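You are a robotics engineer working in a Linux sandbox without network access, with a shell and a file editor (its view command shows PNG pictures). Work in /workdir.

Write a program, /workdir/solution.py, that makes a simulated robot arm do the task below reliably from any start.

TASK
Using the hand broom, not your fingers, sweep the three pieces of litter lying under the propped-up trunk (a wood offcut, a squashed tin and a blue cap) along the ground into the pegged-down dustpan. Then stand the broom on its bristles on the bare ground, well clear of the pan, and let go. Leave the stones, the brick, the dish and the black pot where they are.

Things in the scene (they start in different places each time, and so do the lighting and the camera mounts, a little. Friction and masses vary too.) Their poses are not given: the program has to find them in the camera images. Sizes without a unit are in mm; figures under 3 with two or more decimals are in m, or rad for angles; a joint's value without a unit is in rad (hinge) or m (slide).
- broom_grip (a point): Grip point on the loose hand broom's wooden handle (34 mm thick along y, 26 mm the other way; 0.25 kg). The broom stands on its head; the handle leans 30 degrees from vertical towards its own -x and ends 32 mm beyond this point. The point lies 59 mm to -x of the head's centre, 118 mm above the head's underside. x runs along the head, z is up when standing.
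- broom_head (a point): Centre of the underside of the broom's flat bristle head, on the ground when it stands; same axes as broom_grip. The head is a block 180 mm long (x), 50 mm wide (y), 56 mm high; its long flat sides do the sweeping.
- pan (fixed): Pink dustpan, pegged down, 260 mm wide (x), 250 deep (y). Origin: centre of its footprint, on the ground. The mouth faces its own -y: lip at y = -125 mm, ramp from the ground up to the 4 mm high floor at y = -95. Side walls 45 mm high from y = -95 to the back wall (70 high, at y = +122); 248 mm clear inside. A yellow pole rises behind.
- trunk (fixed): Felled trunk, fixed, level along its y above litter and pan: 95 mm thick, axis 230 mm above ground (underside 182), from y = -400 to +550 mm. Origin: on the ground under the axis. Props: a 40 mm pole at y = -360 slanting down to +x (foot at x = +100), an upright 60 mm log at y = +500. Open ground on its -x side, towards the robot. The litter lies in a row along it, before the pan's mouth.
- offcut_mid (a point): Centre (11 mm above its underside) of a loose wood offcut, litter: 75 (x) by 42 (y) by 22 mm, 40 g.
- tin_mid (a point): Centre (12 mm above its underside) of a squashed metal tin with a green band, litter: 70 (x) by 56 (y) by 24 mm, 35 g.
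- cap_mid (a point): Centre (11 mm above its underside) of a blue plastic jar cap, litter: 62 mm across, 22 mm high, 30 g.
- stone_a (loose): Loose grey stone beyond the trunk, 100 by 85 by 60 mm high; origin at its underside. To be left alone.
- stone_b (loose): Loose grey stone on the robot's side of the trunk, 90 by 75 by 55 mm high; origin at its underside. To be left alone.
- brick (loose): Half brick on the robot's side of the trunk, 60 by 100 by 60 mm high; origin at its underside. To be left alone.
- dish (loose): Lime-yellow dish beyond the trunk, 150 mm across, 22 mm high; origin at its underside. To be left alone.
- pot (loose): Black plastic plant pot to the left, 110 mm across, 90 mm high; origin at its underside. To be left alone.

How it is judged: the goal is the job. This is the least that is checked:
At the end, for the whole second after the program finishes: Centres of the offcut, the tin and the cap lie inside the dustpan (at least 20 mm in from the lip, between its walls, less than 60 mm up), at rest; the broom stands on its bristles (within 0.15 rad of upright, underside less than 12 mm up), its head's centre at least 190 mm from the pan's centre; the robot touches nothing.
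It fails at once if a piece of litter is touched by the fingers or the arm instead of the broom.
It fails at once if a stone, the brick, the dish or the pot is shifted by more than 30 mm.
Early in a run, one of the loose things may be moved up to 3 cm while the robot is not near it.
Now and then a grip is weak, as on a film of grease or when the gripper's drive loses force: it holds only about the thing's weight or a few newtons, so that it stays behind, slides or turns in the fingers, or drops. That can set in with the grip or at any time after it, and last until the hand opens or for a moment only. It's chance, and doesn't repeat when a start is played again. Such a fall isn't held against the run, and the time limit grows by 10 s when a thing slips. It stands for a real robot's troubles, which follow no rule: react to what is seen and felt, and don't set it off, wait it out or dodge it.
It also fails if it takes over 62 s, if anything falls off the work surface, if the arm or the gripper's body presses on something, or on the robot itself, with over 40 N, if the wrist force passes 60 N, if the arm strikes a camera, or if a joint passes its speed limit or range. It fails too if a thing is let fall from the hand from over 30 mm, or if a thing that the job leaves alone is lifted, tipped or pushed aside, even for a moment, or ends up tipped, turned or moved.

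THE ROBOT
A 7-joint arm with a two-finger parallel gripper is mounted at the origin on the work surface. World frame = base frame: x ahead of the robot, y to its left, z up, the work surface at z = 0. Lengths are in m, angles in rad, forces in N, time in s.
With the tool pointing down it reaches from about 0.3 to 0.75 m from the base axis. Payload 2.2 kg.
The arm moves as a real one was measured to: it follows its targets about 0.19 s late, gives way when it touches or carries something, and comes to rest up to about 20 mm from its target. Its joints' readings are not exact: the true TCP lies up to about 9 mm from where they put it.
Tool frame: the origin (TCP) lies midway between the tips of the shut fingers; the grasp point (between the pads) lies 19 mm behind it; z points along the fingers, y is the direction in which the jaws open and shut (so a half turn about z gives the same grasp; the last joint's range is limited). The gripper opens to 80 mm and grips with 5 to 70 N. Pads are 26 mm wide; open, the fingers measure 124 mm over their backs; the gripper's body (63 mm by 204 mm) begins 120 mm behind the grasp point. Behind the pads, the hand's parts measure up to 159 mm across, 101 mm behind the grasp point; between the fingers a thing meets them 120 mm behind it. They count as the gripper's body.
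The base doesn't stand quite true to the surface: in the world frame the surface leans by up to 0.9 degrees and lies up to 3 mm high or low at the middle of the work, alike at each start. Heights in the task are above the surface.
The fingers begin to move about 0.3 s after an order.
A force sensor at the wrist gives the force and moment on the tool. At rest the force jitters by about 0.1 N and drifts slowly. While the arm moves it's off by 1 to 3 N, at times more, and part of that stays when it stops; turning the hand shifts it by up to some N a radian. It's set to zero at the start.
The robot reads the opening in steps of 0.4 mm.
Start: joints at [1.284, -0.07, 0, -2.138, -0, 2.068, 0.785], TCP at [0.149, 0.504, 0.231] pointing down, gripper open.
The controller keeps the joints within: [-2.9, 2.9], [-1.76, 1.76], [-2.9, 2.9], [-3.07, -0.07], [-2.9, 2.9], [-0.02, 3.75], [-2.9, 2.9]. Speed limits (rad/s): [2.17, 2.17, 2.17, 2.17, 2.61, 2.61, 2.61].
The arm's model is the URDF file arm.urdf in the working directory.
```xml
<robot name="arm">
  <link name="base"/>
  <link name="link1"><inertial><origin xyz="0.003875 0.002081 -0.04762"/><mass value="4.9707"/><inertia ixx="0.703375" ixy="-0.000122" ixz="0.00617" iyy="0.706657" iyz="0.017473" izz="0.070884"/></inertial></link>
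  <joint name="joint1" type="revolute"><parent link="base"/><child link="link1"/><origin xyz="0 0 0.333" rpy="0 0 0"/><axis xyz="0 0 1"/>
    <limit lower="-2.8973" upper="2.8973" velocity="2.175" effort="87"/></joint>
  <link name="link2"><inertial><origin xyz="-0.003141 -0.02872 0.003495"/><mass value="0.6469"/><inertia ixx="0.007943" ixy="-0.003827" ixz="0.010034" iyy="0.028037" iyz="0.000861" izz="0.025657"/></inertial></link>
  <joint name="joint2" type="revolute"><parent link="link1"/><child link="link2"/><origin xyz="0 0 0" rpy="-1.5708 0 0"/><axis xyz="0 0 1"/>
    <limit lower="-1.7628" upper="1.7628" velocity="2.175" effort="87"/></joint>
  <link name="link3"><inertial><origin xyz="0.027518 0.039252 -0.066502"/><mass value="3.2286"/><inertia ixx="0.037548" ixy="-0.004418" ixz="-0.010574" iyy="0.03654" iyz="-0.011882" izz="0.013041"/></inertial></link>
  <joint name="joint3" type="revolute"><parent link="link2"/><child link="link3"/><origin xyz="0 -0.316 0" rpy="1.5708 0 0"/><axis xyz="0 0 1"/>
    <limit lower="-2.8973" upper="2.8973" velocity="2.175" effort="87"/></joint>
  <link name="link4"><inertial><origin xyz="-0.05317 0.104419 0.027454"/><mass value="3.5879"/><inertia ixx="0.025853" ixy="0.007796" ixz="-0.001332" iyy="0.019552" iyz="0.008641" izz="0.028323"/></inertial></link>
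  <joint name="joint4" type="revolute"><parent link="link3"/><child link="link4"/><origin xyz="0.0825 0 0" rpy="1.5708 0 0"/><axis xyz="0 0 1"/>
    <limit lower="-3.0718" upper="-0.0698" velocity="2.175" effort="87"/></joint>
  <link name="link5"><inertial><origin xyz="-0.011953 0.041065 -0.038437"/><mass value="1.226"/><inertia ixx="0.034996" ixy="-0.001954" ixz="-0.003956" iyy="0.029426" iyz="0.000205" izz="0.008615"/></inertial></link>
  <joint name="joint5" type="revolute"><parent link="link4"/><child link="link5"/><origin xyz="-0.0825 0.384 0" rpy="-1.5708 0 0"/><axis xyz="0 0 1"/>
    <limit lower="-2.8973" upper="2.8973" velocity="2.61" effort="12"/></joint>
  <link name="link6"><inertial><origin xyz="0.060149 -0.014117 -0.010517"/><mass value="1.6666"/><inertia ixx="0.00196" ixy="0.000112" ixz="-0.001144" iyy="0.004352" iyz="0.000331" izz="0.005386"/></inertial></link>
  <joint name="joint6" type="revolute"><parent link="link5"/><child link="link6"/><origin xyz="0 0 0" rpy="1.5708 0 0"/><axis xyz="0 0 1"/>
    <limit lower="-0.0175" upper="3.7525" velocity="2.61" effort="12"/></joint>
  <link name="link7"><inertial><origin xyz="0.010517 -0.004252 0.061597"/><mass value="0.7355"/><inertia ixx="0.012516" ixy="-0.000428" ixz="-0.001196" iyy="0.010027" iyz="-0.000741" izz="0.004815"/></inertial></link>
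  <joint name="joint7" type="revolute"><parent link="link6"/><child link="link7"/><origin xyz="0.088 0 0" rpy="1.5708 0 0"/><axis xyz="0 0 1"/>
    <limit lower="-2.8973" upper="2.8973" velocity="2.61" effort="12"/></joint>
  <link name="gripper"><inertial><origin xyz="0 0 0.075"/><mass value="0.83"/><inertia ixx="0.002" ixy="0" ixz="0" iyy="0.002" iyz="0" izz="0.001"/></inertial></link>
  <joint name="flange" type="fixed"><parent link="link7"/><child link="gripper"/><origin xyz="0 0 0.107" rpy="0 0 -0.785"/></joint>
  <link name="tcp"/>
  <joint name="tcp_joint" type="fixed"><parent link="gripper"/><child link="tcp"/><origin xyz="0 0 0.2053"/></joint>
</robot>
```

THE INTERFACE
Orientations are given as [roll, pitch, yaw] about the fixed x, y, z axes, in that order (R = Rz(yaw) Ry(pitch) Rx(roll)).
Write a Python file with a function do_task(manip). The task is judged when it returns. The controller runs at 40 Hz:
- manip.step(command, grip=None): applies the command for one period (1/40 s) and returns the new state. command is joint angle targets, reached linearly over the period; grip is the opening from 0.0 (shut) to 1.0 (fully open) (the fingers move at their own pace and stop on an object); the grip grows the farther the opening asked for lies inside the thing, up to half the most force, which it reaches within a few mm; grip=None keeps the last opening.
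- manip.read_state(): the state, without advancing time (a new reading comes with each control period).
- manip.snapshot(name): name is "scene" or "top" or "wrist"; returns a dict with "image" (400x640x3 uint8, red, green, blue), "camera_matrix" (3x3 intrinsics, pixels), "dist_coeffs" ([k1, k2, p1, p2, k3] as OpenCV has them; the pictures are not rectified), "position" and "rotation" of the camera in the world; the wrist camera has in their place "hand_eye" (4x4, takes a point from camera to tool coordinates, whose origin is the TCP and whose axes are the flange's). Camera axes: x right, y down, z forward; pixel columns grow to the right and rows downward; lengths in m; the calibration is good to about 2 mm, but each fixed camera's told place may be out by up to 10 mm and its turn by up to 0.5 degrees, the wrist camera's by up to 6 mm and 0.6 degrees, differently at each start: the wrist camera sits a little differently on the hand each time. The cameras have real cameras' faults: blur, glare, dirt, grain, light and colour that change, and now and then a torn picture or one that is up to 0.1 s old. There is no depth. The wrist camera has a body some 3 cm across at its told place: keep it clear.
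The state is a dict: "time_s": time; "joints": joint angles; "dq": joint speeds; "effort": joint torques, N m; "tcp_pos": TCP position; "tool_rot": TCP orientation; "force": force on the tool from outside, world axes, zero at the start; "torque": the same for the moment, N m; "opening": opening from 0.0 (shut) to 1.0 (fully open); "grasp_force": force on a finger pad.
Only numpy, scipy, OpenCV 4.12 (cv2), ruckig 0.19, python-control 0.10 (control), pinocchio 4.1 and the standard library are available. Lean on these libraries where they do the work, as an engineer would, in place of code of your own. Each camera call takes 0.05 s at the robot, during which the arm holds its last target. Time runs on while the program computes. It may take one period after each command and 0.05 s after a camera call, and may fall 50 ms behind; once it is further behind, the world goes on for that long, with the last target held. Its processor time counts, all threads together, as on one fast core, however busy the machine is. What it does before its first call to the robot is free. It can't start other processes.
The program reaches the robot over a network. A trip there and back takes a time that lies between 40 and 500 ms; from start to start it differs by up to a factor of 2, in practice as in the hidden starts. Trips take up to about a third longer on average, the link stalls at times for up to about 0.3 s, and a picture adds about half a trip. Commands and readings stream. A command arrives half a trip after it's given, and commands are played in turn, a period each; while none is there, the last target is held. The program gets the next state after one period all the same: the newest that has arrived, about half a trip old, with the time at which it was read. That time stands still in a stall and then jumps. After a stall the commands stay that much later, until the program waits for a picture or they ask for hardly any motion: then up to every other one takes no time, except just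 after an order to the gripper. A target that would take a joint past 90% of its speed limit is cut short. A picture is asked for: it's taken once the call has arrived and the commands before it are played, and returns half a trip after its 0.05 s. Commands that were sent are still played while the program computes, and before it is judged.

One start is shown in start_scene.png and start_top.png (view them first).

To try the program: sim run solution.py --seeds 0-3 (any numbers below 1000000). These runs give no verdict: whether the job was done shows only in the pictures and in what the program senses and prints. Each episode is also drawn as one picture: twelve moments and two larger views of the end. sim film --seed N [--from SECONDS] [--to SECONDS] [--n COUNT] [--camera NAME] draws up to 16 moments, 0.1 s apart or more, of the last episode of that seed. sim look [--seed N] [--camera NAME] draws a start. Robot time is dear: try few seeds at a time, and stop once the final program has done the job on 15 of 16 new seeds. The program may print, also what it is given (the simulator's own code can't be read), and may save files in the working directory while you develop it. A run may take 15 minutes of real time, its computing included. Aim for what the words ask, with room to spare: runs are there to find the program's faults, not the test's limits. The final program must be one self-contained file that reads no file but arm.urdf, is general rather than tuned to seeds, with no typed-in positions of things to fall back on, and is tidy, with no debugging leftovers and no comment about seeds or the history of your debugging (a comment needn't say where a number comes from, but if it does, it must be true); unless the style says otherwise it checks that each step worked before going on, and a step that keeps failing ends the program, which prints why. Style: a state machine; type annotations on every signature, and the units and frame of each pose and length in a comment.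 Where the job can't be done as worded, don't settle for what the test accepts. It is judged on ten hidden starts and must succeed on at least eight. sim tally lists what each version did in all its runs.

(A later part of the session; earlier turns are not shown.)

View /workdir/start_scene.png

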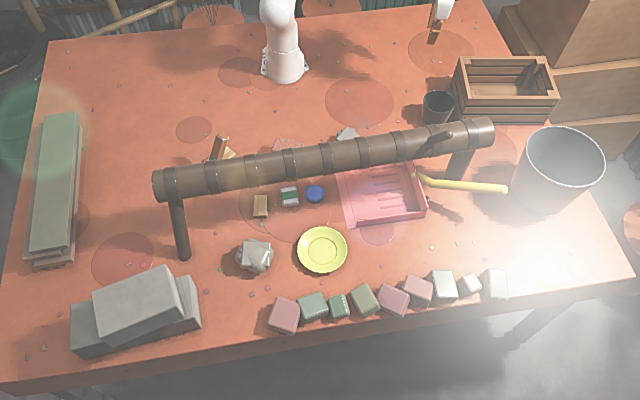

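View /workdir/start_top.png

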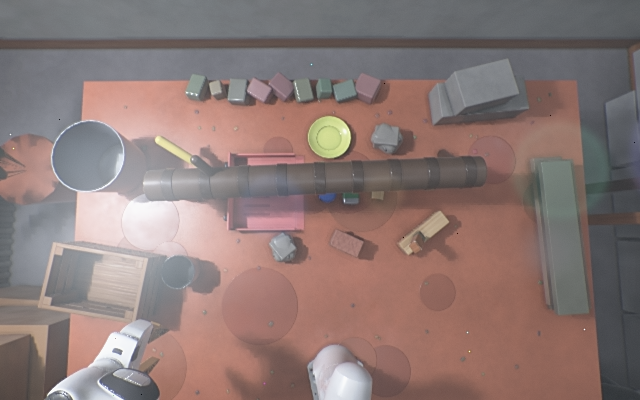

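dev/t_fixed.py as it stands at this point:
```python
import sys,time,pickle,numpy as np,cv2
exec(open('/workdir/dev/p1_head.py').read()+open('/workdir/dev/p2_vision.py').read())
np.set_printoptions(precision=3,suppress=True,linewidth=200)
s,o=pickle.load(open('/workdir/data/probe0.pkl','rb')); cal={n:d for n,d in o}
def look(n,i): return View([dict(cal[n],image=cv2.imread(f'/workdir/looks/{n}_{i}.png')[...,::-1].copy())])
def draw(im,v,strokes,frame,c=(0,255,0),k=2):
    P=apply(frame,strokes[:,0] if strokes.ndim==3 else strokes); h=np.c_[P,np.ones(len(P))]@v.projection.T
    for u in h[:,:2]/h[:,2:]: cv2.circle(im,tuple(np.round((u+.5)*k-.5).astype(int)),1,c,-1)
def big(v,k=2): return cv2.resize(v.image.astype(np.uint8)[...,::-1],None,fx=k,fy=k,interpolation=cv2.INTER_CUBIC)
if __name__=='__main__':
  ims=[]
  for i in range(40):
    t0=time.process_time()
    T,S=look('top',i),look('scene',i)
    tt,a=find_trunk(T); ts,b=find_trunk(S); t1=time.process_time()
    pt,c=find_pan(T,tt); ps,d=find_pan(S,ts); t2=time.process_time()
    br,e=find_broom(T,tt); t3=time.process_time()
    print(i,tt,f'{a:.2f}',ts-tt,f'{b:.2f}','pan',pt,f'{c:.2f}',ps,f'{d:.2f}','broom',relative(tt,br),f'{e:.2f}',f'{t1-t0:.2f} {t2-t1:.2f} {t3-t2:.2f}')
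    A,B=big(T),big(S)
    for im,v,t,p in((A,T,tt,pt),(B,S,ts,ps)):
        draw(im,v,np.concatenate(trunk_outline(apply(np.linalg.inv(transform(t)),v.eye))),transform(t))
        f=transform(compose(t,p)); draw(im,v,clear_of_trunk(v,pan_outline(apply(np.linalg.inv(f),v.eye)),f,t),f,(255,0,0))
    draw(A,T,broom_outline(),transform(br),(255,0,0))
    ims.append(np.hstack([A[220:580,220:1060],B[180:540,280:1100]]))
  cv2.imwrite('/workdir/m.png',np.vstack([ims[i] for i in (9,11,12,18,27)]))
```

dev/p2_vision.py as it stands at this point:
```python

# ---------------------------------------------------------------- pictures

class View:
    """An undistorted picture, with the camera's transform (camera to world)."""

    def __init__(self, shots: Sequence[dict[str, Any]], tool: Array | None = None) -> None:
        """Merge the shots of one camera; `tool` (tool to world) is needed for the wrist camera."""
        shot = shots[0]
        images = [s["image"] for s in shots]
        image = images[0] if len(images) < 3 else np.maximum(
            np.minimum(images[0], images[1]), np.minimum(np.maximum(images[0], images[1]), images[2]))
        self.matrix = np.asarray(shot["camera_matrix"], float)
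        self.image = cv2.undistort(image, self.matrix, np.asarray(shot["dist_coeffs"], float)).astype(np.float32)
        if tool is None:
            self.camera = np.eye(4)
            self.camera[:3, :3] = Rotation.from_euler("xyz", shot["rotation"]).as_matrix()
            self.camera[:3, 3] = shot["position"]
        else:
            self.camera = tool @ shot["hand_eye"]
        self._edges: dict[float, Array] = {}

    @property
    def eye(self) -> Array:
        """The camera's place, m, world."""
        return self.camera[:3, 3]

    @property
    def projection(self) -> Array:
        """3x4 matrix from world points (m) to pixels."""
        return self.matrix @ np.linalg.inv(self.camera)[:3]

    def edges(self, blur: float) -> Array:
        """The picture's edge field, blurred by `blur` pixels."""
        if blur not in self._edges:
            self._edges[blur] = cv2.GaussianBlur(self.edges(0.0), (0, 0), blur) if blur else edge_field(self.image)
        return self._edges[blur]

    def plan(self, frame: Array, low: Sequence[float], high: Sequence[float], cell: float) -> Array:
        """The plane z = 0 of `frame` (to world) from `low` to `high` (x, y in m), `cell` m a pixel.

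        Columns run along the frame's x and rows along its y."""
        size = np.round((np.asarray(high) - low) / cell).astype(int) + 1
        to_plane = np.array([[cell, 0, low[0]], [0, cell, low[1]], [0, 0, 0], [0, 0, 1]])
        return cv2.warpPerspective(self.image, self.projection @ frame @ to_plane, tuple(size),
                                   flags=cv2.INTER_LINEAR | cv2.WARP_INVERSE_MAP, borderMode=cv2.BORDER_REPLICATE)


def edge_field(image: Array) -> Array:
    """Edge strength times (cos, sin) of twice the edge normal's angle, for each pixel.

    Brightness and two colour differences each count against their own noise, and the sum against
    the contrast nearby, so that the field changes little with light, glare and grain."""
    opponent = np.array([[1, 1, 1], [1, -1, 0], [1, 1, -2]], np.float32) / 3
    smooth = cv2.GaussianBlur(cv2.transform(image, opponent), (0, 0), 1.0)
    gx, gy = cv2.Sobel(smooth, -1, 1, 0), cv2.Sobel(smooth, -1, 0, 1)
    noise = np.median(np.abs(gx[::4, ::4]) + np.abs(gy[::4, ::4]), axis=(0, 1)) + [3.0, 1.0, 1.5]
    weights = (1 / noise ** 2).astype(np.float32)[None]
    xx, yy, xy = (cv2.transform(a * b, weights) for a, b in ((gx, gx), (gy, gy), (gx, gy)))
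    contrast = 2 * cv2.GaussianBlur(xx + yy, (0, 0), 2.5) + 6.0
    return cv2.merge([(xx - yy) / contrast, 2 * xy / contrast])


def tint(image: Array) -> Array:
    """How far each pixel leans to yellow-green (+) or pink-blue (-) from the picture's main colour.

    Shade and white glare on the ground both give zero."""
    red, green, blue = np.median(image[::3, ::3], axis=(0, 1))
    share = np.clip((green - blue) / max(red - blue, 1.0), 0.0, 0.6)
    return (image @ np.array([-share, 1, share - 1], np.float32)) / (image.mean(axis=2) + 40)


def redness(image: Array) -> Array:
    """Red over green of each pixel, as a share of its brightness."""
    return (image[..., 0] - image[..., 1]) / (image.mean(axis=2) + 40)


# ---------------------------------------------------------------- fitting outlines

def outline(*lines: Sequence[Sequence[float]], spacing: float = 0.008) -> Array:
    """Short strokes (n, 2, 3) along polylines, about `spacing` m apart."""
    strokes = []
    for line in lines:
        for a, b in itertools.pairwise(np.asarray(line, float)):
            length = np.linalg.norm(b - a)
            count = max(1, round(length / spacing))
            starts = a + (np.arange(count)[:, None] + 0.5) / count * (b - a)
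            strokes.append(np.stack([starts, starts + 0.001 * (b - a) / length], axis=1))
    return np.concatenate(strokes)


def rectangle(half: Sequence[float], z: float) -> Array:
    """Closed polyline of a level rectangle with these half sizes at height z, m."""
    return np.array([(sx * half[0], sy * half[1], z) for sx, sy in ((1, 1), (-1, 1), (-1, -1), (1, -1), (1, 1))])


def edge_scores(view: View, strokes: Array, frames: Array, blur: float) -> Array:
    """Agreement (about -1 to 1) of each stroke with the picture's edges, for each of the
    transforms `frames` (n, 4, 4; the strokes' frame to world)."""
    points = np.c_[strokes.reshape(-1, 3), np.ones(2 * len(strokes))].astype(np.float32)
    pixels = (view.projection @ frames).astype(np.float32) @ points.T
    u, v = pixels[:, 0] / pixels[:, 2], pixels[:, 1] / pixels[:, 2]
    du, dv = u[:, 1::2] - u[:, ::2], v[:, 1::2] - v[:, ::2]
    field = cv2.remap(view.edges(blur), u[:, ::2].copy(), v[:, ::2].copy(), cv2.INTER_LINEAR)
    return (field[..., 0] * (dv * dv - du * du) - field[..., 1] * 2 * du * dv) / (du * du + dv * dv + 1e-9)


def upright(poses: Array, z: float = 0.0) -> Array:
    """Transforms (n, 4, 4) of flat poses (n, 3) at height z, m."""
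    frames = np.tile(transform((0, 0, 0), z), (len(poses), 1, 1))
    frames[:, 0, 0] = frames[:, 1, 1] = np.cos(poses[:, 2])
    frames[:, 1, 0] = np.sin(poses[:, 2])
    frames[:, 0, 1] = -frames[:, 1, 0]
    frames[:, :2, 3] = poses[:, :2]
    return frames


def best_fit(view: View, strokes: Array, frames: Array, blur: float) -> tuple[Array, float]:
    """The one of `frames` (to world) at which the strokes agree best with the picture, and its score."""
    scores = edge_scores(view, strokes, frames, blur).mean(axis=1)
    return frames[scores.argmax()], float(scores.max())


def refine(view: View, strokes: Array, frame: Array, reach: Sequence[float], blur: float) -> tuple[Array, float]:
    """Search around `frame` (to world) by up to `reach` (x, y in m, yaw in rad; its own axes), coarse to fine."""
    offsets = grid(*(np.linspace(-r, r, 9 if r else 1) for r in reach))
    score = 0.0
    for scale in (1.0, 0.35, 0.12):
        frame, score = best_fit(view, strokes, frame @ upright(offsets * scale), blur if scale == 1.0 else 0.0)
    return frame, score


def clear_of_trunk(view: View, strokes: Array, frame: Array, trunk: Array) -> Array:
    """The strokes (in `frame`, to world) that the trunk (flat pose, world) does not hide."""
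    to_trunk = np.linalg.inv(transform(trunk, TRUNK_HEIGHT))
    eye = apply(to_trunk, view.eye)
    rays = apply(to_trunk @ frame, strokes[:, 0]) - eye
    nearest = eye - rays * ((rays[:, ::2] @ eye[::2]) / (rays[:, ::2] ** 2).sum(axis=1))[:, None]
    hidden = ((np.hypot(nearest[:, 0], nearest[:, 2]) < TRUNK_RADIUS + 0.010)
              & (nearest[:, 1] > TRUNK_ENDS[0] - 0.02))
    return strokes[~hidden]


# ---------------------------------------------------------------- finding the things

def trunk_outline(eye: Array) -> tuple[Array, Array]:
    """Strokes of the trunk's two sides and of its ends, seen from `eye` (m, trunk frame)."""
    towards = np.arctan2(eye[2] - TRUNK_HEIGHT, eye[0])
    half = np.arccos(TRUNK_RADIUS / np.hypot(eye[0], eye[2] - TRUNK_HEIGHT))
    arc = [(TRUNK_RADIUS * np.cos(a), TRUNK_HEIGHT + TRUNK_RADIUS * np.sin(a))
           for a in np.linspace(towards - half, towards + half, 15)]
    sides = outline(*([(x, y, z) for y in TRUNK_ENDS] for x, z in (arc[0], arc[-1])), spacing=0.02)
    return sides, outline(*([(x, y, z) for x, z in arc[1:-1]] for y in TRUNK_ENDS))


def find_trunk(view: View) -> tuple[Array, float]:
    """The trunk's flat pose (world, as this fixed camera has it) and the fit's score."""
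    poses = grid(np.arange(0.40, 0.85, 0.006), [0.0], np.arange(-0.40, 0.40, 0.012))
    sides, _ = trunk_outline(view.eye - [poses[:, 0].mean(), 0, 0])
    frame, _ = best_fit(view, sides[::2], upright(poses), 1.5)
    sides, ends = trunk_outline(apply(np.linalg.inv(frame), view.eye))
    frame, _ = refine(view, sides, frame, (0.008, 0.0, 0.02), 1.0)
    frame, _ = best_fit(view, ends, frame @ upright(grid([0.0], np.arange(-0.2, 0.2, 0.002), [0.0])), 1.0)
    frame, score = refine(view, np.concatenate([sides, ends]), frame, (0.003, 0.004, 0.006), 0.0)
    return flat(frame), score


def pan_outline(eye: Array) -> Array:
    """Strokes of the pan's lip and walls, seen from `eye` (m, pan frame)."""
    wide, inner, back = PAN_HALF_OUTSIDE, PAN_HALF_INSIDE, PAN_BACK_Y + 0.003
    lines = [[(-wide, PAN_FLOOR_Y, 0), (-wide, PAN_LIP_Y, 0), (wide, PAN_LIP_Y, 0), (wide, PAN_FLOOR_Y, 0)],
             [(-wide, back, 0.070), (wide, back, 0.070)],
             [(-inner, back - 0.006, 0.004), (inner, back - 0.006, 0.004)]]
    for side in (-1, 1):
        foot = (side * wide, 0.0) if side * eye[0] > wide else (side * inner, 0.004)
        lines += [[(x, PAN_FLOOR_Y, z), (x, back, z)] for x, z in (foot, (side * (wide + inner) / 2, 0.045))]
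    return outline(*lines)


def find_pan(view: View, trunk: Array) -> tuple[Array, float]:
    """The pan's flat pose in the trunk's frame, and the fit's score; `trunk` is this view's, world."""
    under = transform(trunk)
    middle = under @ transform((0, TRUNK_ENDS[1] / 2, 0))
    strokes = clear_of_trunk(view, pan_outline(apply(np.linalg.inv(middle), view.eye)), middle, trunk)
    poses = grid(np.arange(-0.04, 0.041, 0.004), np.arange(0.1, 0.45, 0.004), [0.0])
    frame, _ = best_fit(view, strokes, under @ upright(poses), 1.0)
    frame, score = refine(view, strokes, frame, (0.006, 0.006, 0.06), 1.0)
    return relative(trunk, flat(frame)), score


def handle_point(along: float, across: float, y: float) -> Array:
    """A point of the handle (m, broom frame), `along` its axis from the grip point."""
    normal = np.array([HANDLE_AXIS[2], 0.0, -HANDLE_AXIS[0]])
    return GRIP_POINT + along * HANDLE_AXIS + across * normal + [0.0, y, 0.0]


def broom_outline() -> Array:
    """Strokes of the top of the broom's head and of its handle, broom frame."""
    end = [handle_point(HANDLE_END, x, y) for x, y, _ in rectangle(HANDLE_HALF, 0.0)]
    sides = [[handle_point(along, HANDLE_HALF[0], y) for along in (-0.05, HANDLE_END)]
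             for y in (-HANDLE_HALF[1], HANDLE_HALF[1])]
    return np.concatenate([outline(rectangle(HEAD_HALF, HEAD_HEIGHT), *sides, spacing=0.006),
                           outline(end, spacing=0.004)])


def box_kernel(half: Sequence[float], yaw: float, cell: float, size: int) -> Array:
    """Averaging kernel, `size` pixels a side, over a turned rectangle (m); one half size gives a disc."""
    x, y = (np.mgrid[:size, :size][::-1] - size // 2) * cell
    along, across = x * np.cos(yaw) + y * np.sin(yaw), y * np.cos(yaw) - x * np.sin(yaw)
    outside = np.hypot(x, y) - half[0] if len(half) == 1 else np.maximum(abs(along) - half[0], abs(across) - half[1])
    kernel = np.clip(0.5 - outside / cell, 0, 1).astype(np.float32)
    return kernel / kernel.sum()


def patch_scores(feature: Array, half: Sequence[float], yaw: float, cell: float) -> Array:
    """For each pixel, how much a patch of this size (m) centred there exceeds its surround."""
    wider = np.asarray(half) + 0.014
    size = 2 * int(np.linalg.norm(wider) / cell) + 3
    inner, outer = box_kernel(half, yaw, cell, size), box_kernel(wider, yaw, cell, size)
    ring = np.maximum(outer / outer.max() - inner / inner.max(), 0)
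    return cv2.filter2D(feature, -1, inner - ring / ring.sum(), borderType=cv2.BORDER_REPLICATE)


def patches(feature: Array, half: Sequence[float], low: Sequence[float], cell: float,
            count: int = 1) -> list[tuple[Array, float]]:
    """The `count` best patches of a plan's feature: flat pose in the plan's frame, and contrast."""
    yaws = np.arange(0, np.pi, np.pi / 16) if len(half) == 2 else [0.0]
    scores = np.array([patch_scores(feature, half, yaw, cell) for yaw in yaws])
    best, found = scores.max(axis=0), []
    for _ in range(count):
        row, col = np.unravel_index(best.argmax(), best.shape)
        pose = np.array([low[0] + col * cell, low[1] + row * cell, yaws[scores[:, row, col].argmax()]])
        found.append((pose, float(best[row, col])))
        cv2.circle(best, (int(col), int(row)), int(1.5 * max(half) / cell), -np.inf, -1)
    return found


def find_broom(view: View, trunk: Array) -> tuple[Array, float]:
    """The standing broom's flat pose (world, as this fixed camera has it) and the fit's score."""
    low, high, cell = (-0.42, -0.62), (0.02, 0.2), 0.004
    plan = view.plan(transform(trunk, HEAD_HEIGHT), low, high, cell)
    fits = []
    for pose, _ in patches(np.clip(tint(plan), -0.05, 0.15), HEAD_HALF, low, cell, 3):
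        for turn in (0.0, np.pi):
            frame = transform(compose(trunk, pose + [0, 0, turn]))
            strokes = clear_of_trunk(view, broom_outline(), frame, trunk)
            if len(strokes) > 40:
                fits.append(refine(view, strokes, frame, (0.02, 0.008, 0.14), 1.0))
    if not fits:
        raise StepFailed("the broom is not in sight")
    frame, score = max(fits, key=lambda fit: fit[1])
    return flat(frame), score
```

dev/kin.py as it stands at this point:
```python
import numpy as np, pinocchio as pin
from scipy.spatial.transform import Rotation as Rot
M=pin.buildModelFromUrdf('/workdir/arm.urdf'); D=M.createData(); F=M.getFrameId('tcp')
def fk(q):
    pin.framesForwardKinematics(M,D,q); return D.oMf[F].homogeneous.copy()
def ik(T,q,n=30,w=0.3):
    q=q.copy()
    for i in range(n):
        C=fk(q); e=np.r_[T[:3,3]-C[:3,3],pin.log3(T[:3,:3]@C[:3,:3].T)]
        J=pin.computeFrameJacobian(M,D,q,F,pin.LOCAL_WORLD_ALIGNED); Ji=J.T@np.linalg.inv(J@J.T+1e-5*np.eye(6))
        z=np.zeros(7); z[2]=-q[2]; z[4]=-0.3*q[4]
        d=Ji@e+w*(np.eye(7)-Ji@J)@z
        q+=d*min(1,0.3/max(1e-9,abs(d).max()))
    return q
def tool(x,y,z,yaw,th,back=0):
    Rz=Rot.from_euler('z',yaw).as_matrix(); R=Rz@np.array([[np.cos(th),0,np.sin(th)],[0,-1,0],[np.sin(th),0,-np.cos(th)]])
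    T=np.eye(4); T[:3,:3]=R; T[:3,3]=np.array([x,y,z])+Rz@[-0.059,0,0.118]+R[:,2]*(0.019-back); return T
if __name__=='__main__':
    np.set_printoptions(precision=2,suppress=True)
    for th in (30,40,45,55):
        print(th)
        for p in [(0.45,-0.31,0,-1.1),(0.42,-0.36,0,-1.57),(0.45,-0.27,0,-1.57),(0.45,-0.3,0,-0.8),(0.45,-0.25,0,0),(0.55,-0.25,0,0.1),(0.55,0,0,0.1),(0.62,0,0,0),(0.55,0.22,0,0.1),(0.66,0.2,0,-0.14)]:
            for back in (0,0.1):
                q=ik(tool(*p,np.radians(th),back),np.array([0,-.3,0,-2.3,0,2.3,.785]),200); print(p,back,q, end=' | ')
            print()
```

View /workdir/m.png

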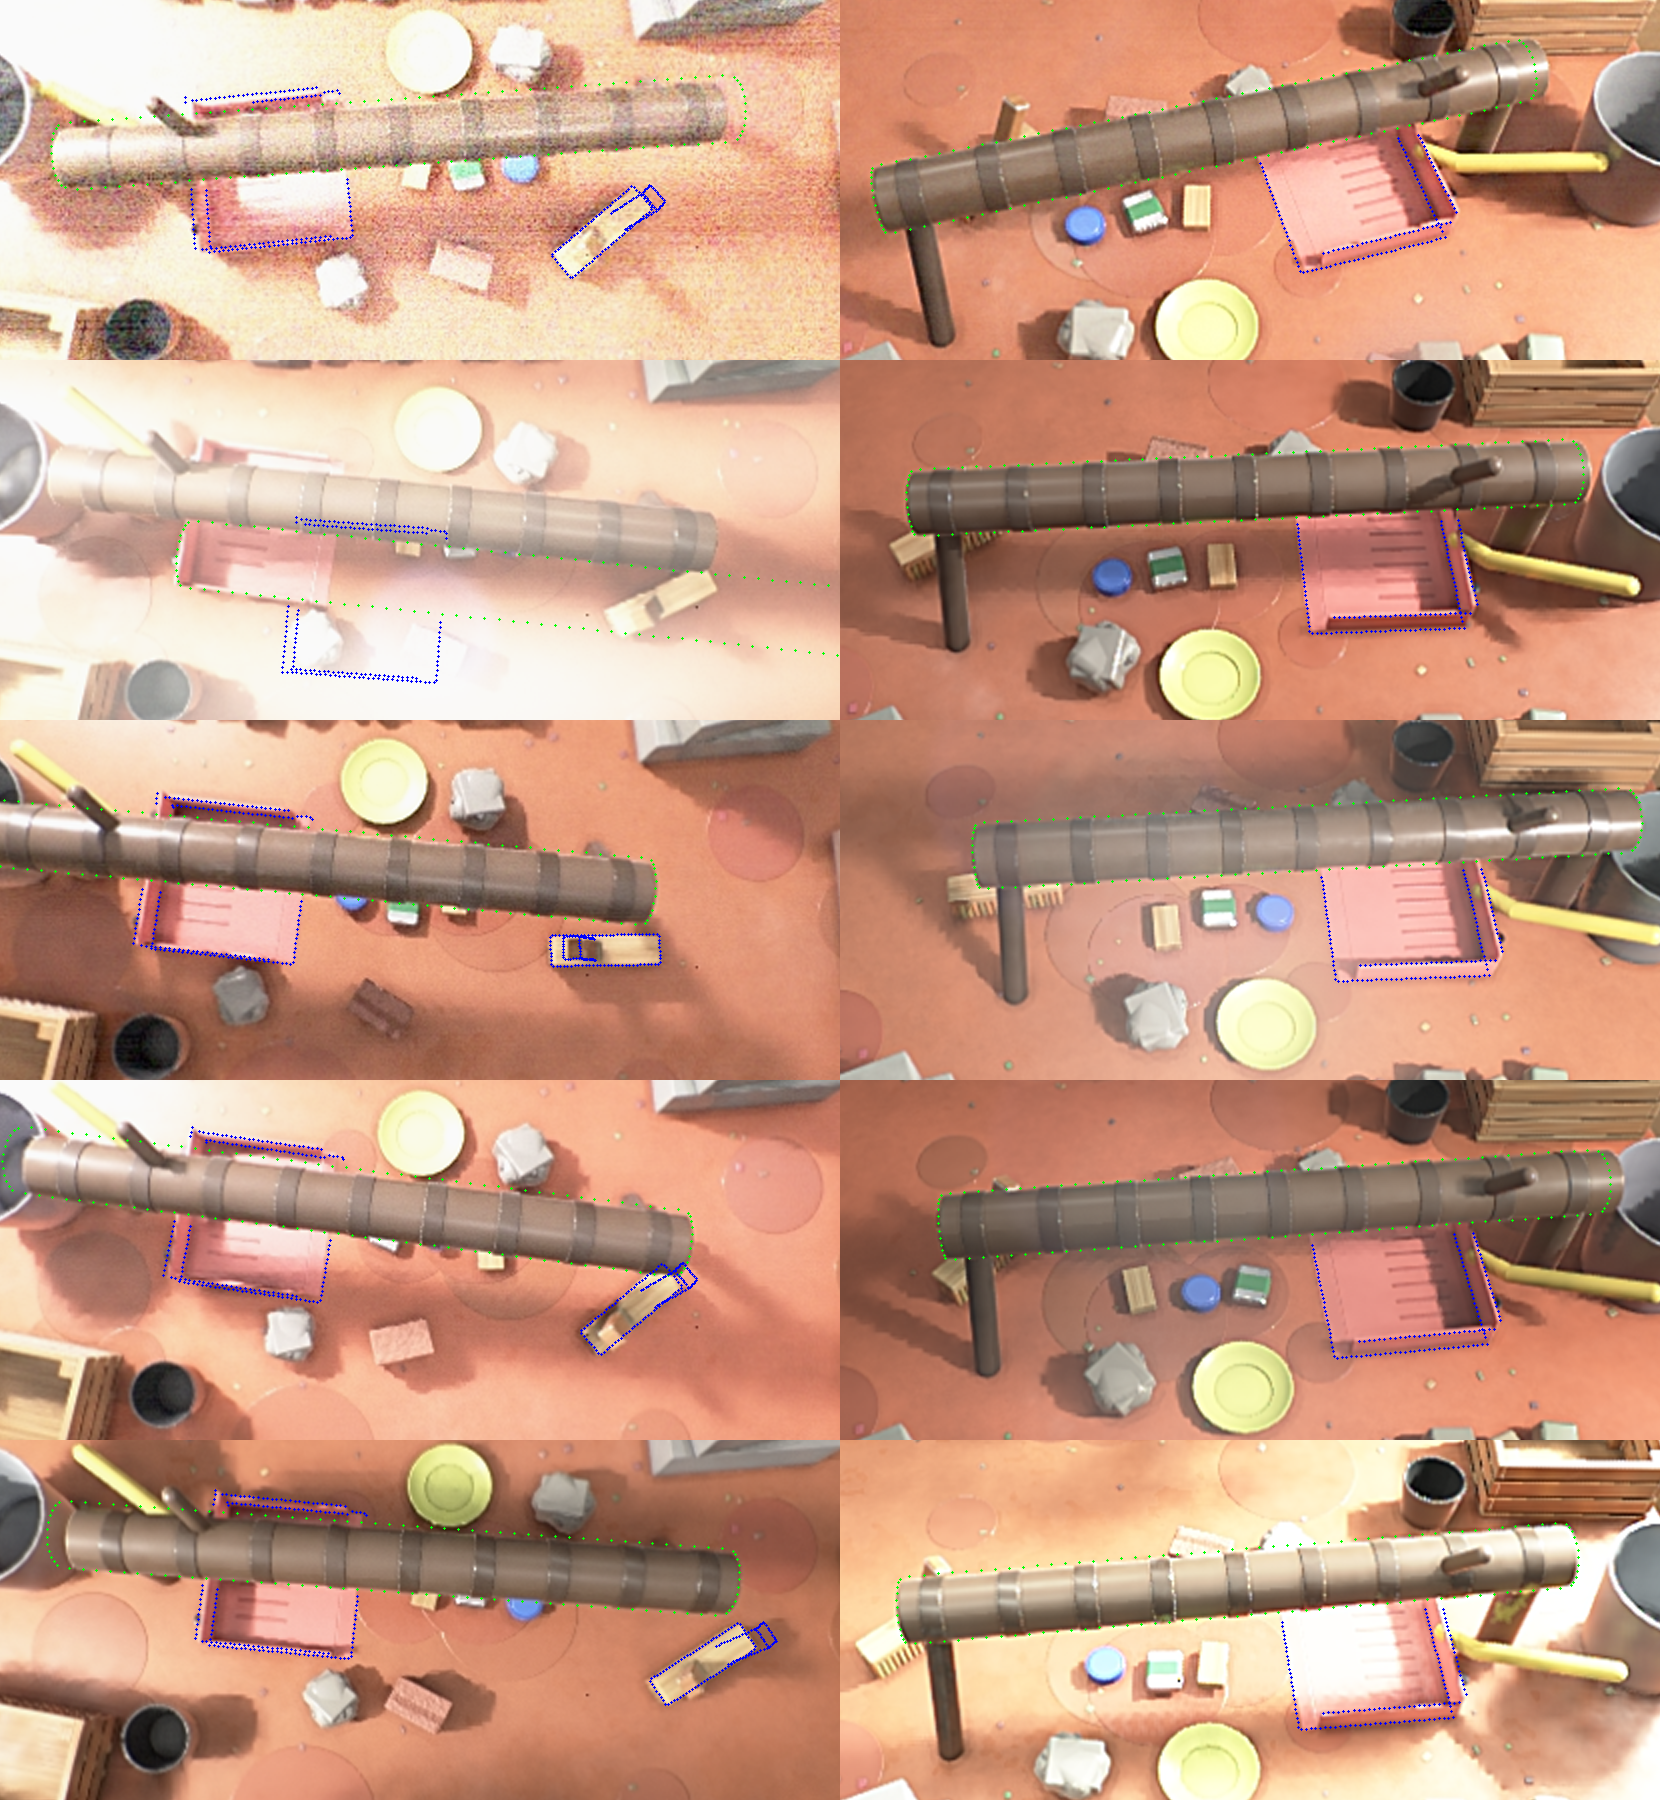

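```bash
cd /workdir; cat > dev/selfcal.py <<'E'
from t_fixed import *
sift=cv2.SIFT_create(contrastThreshold=0.01); cl=cv2.createCLAHE(3,(6,6))
def feats(v,n):
    g=cl.apply(cv2.GaussianBlur(v.image[...,1],(0,0),0.7).astype(np.uint8)); return sift.detectAndCompute(g,None)
out={}
for n in ('top','scene'):
    refs=[]
    def addref(v):
        k,d=feats(v,n); uv=np.array([p.pt for p in k]); r=np.c_[uv,np.ones(len(uv))]@np.linalg.inv(v.matrix).T@v.camera[:3,:3].T
        P=v.eye+r*((0.025-v.eye[2])/r[:,2])[:,None]
        ok=(P[:,0]>-0.2)&(P[:,0]<1.1)&(P[:,1]>-0.9)&(P[:,1]<0.6)&~((P[:,0]>0.28)&(P[:,0]<0.88)&(P[:,1]>-0.55))
        refs.append((P[ok],d[ok]))
    addref(View([d for m,d in o if m==n]))
    for rep in range(2):
      for i in range(40):
        v=look(n,i); k,d=feats(v,n); A=[];B=[]
        for P,dd in refs:
            for m in cv2.BFMatcher().knnMatch(dd,d,k=2):
                h=v.projection@np.r_[P[m[0].queryIdx],1]
                if m[0].distance<0.85*m[1].distance and np.linalg.norm(h[:2]/h[2]-k[m[0].trainIdx].pt)<50: A.append(P[m[0].queryIdx]); B.append(k[m[0].trainIdx].pt)
        W=np.linalg.inv(v.camera)
        ok,rv,tv,inl=cv2.solvePnPRansac(np.array(A),np.array(B),v.matrix,None,cv2.Rodrigues(W[:3,:3])[0],W[:3,3].copy().reshape(3,1),True,500,1.5)
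        if not ok: print(n,i,'fail'); continue
        R=cv2.Rodrigues(rv)[0].T; p=(-R@tv).ravel(); out[n,i]=(p,Rotation.from_matrix(R).as_euler('xyz'))
        if rep==0 and len(inl)>25 and len(refs)<8: v.camera[:3,:3]=R; v.camera[:3,3]=p; addref(v)
        if rep: print(n,i,len(inl),*out[n,i])
pickle.dump(out,open('/workdir/data/cal.pkl','wb'))
E
cd dev; python3 selfcal.py
```

```text
top 0 349 [0.47  0.042 1.266] [-3.051 -0.002 -1.581]
top 1 5 [ -904.389 18137.014    -1.136] [ 2.423 -1.051 -1.078]
top 2 475 [ 0.474 -0.016  1.282] [-3.05   0.029 -1.53 ]
top 3 265 [0.404 0.056 1.261] [-3.013  0.005 -1.545]
top 4 270 [0.522 0.041 1.322] [-3.086  0.012 -1.556]
top 5 16 [ 0.689 -0.086  1.285] [ 3.059  0.1   -1.592]
top 6 47 [0.719 0.034 1.348] [ 3.045  0.003 -1.561]
top 7 346 [0.458 0.063 1.28 ] [-3.041  0.001 -1.552]
top 8 245 [0.469 0.041 1.268] [-3.049 -0.014 -1.535]
top 9 980 [0.605 0.004 1.337] [ 3.13   0.027 -1.595]
top 10 216 [0.456 0.047 1.283] [-3.058 -0.013 -1.542]
top 11 78 [0.495 0.036 1.315] [-3.069  0.018 -1.578]
top 12 13 [ 0.652 -0.006  1.335] [ 3.09   0.027 -1.541]
top 13 108 [0.347 0.035 1.227] [-2.959  0.014 -1.583]
top 14 82 [0.514 0.02  1.291] [-3.103  0.012 -1.553]
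top 15 18 [0.609 0.043 1.321] [ 3.117  0.014 -1.556]
top 16 37 [0.747 0.04  1.374] [ 3.029  0.014 -1.597]
top 17 140 [0.413 0.072 1.242] [-3.01  -0.007 -1.559]
top 18 94 [0.382 0.034 1.256] [-3.     0.016 -1.547]
top 19 176 [0.495 0.026 1.295] [-3.065  0.004 -1.569]
top 20 108 [0.552 0.038 1.312] [-3.126 -0.009 -1.567]
top 21 186 [0.543 0.031 1.286] [-3.1   -0.004 -1.586]
top 22 68 [0.66  0.041 1.326] [ 3.084  0.016 -1.585]
top 23 187 [0.469 0.053 1.299] [-3.065 -0.007 -1.547]
top 24 211 [0.453 0.065 1.268] [-3.034 -0.003 -1.548]
top 25 44 [0.713 0.01  1.367] [ 3.03   0.021 -1.597]
top 26 174 [0.503 0.057 1.304] [-3.085 -0.007 -1.546]
top 27 170 [0.593 0.02  1.325] [ 3.123  0.03  -1.55 ]
top 28 113 [0.536 0.03  1.307] [-3.091  0.023 -1.561]
top 29 201 [0.489 0.05  1.272] [-3.066  0.015 -1.595]
top 30 40 [0.867 0.025 1.364] [ 2.935  0.006 -1.598]
top 31 164 [0.577 0.036 1.33 ] [-3.125 -0.007 -1.547]
top 32 181 [0.453 0.035 1.265] [-3.053  0.005 -1.592]
top 33 182 [0.586 0.045 1.3  ] [ 3.124  0.011 -1.551]
top 34 121 [0.503 0.046 1.311] [-3.077 -0.003 -1.547]
top 35 88 [0.538 0.063 1.288] [-3.101 -0.011 -1.585]
top 36 164 [0.466 0.041 1.268] [-3.052 -0.018 -1.551]
top 37 86 [0.707 0.101 1.351] [ 3.057 -0.028 -1.593]
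top 38 69 [0.327 0.058 1.224] [-2.952 -0.003 -1.55 ]
top 39 173 [0.613 0.027 1.347] [ 3.118  0.006 -1.581]
scene 1 fail
scene 0 406 [ 1.561 -0.128  1.289] [-2.412  0.006  1.382]
scene 1 24 [ 1.58  -0.1    1.245] [-2.382  0.05   1.354]
scene 2 481 [ 1.57  -0.081  1.287] [-2.422  0.055  1.389]
scene 3 455 [ 1.599 -0.098  1.252] [-2.39   0.049  1.383]
scene 4 899 [ 1.574 -0.077  1.271] [-2.396  0.045  1.377]
scene 5 655 [ 1.561 -0.097  1.283] [-2.417  0.029  1.388]
scene 6 2325 [ 1.652 -0.115  1.223] [-2.333  0.044  1.362]
scene 7 1059 [ 1.604 -0.133  1.213] [-2.363  0.052  1.351]
scene 8 206 [ 1.584 -0.072  1.251] [-2.382  0.056  1.401]
scene 9 108 [ 1.615 -0.101  1.235] [-2.363  0.034  1.379]
scene 10 285 [ 1.62  -0.101  1.235] [-2.375  0.036  1.379]
scene 11 248 [ 1.579 -0.09   1.257] [-2.387  0.028  1.396]
scene 12 39 [ 1.511 -0.171  1.299] [-2.441 -0.035  1.387]
scene 13 110 [ 1.636 -0.118  1.245] [-2.347  0.036  1.375]
scene 14 107 [ 1.667 -0.116  1.215] [-2.334  0.036  1.374]
scene 15 99 [ 1.587 -0.109  1.258] [-2.387  0.03   1.371]
scene 16 76 [ 1.612 -0.102  1.252] [-2.377  0.054  1.369]
scene 17 225 [ 1.591 -0.12   1.264] [-2.381  0.038  1.358]
scene 18 104 [ 1.606 -0.105  1.227] [-2.36   0.036  1.39 ]
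scene 19 223 [ 1.634 -0.103  1.233] [-2.35   0.033  1.389]
scene 20 313 [ 1.628 -0.13   1.249] [-2.369  0.045  1.34 ]
scene 21 256 [ 1.599 -0.126  1.266] [-2.39   0.054  1.326]
scene 22 119 [ 1.668 -0.108  1.237] [-2.332  0.035  1.399]
scene 23 234 [ 1.656 -0.11   1.205] [-2.311  0.012  1.423]
scene 24 282 [ 1.603 -0.124  1.23 ] [-2.37   0.011  1.388]
scene 25 58 [ 1.619 -0.074  1.243] [-2.36   0.023  1.438]
scene 26 238 [ 1.583 -0.124  1.251] [-2.386  0.043  1.369]
scene 27 134 [ 1.615 -0.127  1.239] [-2.353  0.007  1.4  ]
scene 28 230 [ 1.655 -0.091  1.192] [-2.306  0.053  1.376]
scene 29 273 [ 1.681 -0.125  1.214] [-2.312  0.028  1.401]
scene 30 85 [ 1.599 -0.097  1.254] [-2.365  0.044  1.376]
scene 31 334 [ 1.575 -0.12   1.259] [-2.39   0.047  1.355]
scene 32 269 [ 1.637 -0.121  1.231] [-2.362  0.05   1.361]
scene 33 228 [ 1.639 -0.079  1.236] [-2.356  0.055  1.394]
scene 34 230 [ 1.653 -0.099  1.226] [-2.347  0.049  1.366]
scene 35 249 [ 1.601 -0.101  1.254] [-2.379  0.039  1.37 ]
scene 36 284 [ 1.541 -0.117  1.262] [-2.398  0.016  1.372]
scene 37 175 [ 1.686 -0.109  1.203] [-2.297  0.034  1.387]
scene 38 65 [ 1.589 -0.121  1.228] [-2.363  0.044  1.368]
scene 39 226 [ 1.618 -0.132  1.241] [-2.351  0.039  1.347]
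```

```bash
cd /workdir; python3 - <<'E'
s=open('dev/p2_vision.py').read()
a=s.index('def find_trunk('); b=s.index('def pan_outline')
s=s[:a]+'''def agreed_peaks(scores: Sequence[Array], slack: Sequence[int]) -> list[int]:
    """Flat index of a peak in each camera's scores, all within `slack` cells of one place."""
    window = np.ones([2 * n + 1 for n in slack], np.uint8)
    total = sum(cv2.dilate(score, window) for score in scores) + 0.01 * sum(scores)
    near = cv2.dilate((total == total.max()).astype(np.uint8), window) > 0
    return [int(np.where(near, score, -np.inf).argmax()) for score in scores]


def find_trunk(views: Sequence[View]) -> list[tuple[Array, float]]:
    """The trunk's flat pose (world, as each fixed camera has it) and each fit's score."""
    xs, yaws, ys = np.arange(0.40, 0.85, 0.006), np.arange(-0.40, 0.40, 0.012), np.arange(-0.25, 0.25, 0.002)
    crossing, along = upright(grid(xs, [0.0], yaws)), upright(grid([0.0], ys, [0.0]))
    scores = [edge_scores(view, trunk_outline(view.eye - [xs.mean(), 0, 0])[0][::2], crossing, 1.5)
              .mean(axis=1).reshape(len(xs), -1) for view in views]
    frames = [crossing[peak] for peak in agreed_peaks(scores, (4, 3))]
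    shapes = [trunk_outline(apply(np.linalg.inv(frame), view.eye)) for view, frame in zip(views, frames)]
    frames = [refine(view, sides, frame, (0.008, 0.0, 0.02), 1.0)[0]
              for view, (sides, _), frame in zip(views, shapes, frames)]
    scores = [edge_scores(view, ends, frame @ along, 1.0).mean(axis=1, keepdims=True)
              for view, (_, ends), frame in zip(views, shapes, frames)]
    fits = [refine(view, np.concatenate(shape), frame @ along[peak], (0.003, 0.004, 0.006), 0.0)
            for view, shape, frame, peak in zip(views, shapes, frames, agreed_peaks(scores, (9, 0)))]
    return [(flat(frame), score) for frame, score in fits]


'''+s[b:]
a=s.index('def find_broom(')
s=s[:a]+'''def bare_head_tint(view: View, frame: Array) -> float:
    """Mean tint of the head's top where the darker handle would not hide it, for a broom at `frame` (to world)."""
    cell = 0.004
    low, high = 0.006 - HEAD_HALF, HEAD_HALF - 0.006
    plan = view.plan(frame @ transform((0, 0, 0), HEAD_HEIGHT), low, high, cell)
    eye = apply(np.linalg.inv(frame), view.eye)
    handle = np.array([handle_point(along, x, y) for along in (-0.07, HANDLE_END)
                       for x, y, _ in rectangle(HANDLE_HALF, 0.0)])
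    cast = eye[:2] + (handle[:, :2] - eye[:2]) * ((eye[2] - HEAD_HEIGHT) / (eye[2] - handle[:, 2:]))
    bare = np.ones(plan.shape[:2], np.uint8)
    cv2.fillConvexPoly(bare, cv2.convexHull(np.round((cast - low) / cell).astype(np.int32)), 0)
    return float(tint(plan, view.ground)[bare > 0].mean())


def find_broom(view: View, trunk: Array) -> tuple[Array, float]:
    """The standing broom's flat pose (world, as this fixed camera has it) and the fit's score."""
    low, high, cell = (-0.40, -0.68), (0.0, 0.1), 0.004
    plan = view.plan(transform(trunk, HEAD_HEIGHT), low, high, cell)
    head = outline(rectangle(HEAD_HALF, HEAD_HEIGHT), spacing=0.006)
    fits = []
    for pose, contrast in patches(np.clip(tint(plan, view.ground), -0.05, 0.15), HEAD_HALF, low, cell, 4):
        frame = transform(compose(trunk, pose))
        strokes = clear_of_trunk(view, head, frame, trunk)
        if len(strokes) > len(head) / 2:
            frame, score = refine(view, strokes, frame, (0.02, 0.008, 0.14), 1.0)
            fits.append((score * len(strokes) / len(head) + 2 * contrast, frame, score))
    if not fits:
        raise StepFailed("the broom is not in sight")
    _, frame, score = max(fits, key=lambda fit: fit[0])
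    frame = max((frame, frame @ transform((0, 0, np.pi))), key=lambda either: bare_head_tint(view, either))
    return flat(frame), score

'''
s=s.replace('''def tint(image: Array) -> Array:
    """How far each pixel leans to yellow-green (+) or pink-blue (-) from the picture's main colour.
''','''def tint(image: Array, ground: Array) -> Array:
    """How far each pixel leans to yellow-green (+) or pink-blue (-) from the ground's colour.
''').replace("np.median(image[::3, ::3], axis=(0, 1))","ground")
s=s.replace('''        self._edges: dict''','''        pixels = self.image[100:300:4, 100:540:4].reshape(-1, 3)
        self.ground = np.median(pixels[np.argsort(pixels[:, 2] - pixels[:, 0])[:len(pixels) // 2]], axis=0)
        self._edges: dict''')
open('dev/p2_vision.py','w').write(s)
E
cat > dev/probe1_tail.py <<'E'
import pickle, sys, time
exec(open('/workdir/dev/kin.py').read().split("if __name__")[0])
def do_task(manip):
    log=[]; shots=[]
    def snap(n):
        d=manip.snapshot(n); shots.append((n,d,manip.read_state())); return d
    T=View([snap('top') for _ in range(3)]); S=View([snap('scene') for _ in range(3)])
    (tt,a),(ts,b)=find_trunk([T,S]); br,e=find_broom(T,tt)
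    print(tt,a,ts,b,br,relative(tt,br),e)
    q=manip.read_state()['joints'].copy()
    def go(q1,dur):
        nonlocal q
        q0=q.copy()
        for u in np.linspace(0,1,int(dur*40))[1:]:
            q=q0+(q1-q0)*(10*u**3-15*u**4+6*u**5); log.append((q,manip.step(q)))
    if -2<br[2]<-0.5:
        go(np.array([1.0,-0.6,0,-2.3,0,1.75,0.785]),1.0)
        q1=ik(tool(br[0],br[1],0,br[2],np.radians(25),0.2),np.array([-.4,-.4,0,-2.3,-.5,2.1,2.0]),100)
        go(q1,2.2); go(q1,1.0)
        for n in ('wrist','wrist','top','scene'): snap(n)
    pickle.dump((log,shots),open(f'/workdir/data/probe1_{int(time.time()*1000)}.pkl','wb'))
E
cat dev/p1_head.py dev/p2_vision.py dev/probe1_tail.py > dev/probe1.py; sim run dev/probe1.py --seeds 12; sim run dev/probe1.py --seeds 2;  sim run dev/probe1.py --seeds 24; sim run dev/probe1.py --seeds 11; sim run dev/probe1.py --seeds 9
```

```text
seed 12: ran (7.22 s, 0.1 s of it while the program computed)
  peaks (forces smoothed over 0.04 s; joint_speed as a share of its limit): {'wrist_N': 2.52, 'joint_speed': 0.55}
  printed:
    [ 0.59578856  0.11829667 -0.084595  ] 0.6217719316482544 [ 0.60398746  0.11326455 -0.0892    ] 0.6205508708953857 [ 0.48693864 -0.26587997 -1.56824179] [-0.076      -0.392      -1.48364679] 0.9139021635055542
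seed 12 drawn, picture: /workdir/pics/film_2_12.png
1 run
seed 2: ran (7.45 s, 0.1 s of it while the program computed)
  peaks (forces smoothed over 0.04 s; joint_speed as a share of its limit): {'wrist_N': 2.53, 'joint_speed': 0.47}
  printed:
    [ 0.60431611  0.01202837 -0.098505  ] 0.6652146577835083 [ 0.59039279  0.01987649 -0.096085  ] 0.6769827604293823 [ 0.47429213 -0.27943446 -1.34240225] [-0.10072953 -0.30283722 -1.24389725] 0.8410454392433167
seed 2 drawn, picture: /workdir/pics/film_3_2.png
1 run
seed 24: ran (7.24 s, 0.13 s of it while the program computed)
  peaks (forces smoothed over 0.04 s; joint_speed as a share of its limit): {'wrist_N': 2.53, 'joint_speed': 0.52}
  printed:
    [ 0.59046445  0.03512591 -0.00557   ] 0.6562210321426392 [ 0.59557997  0.02678256 -0.010775  ] 0.6826646327972412 [ 0.45464052 -0.29572232 -1.54556633] [-0.133979   -0.33159963 -1.53999633] 0.8932618498802185
seed 24 drawn, picture: /workdir/pics/film_4_24.png
1 run
seed 11: ran (7.42 s, 0.12 s of it while the program computed)
  peaks (forces smoothed over 0.04 s; joint_speed as a share of its limit): {'wrist_N': 3.17, 'joint_speed': 0.58}
  printed:
    [ 0.57944419  0.04135028 -0.1129    ] 0.5542981028556824 [ 0.57824353  0.03119303 -0.113385  ] 0.7528282999992371 [ 0.4564499  -0.34627608 -1.1338477 ] [-0.07854116 -0.39901513 -1.0209477 ] 0.8600752949714661
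seed 11 drawn, picture: /workdir/pics/film_5_11.png
1 run
seed 9: ran (2.36 s, 0.12 s of it while the program computed)
  peaks (forces smoothed over 0.04 s; joint_speed as a share of its limit): {'wrist_N': 0.05, 'joint_speed': 0.0}
  printed:
    [0.63221251 0.01034462 0.04763   ] 0.5473426580429077 [0.61338744 0.01334523 0.056375  ] 0.7153722047805786 [ 0.48767691 -0.2596764   2.22602495] [-0.15722792 -0.26283316  2.17839495] 0.7999119162559509
1 run
```

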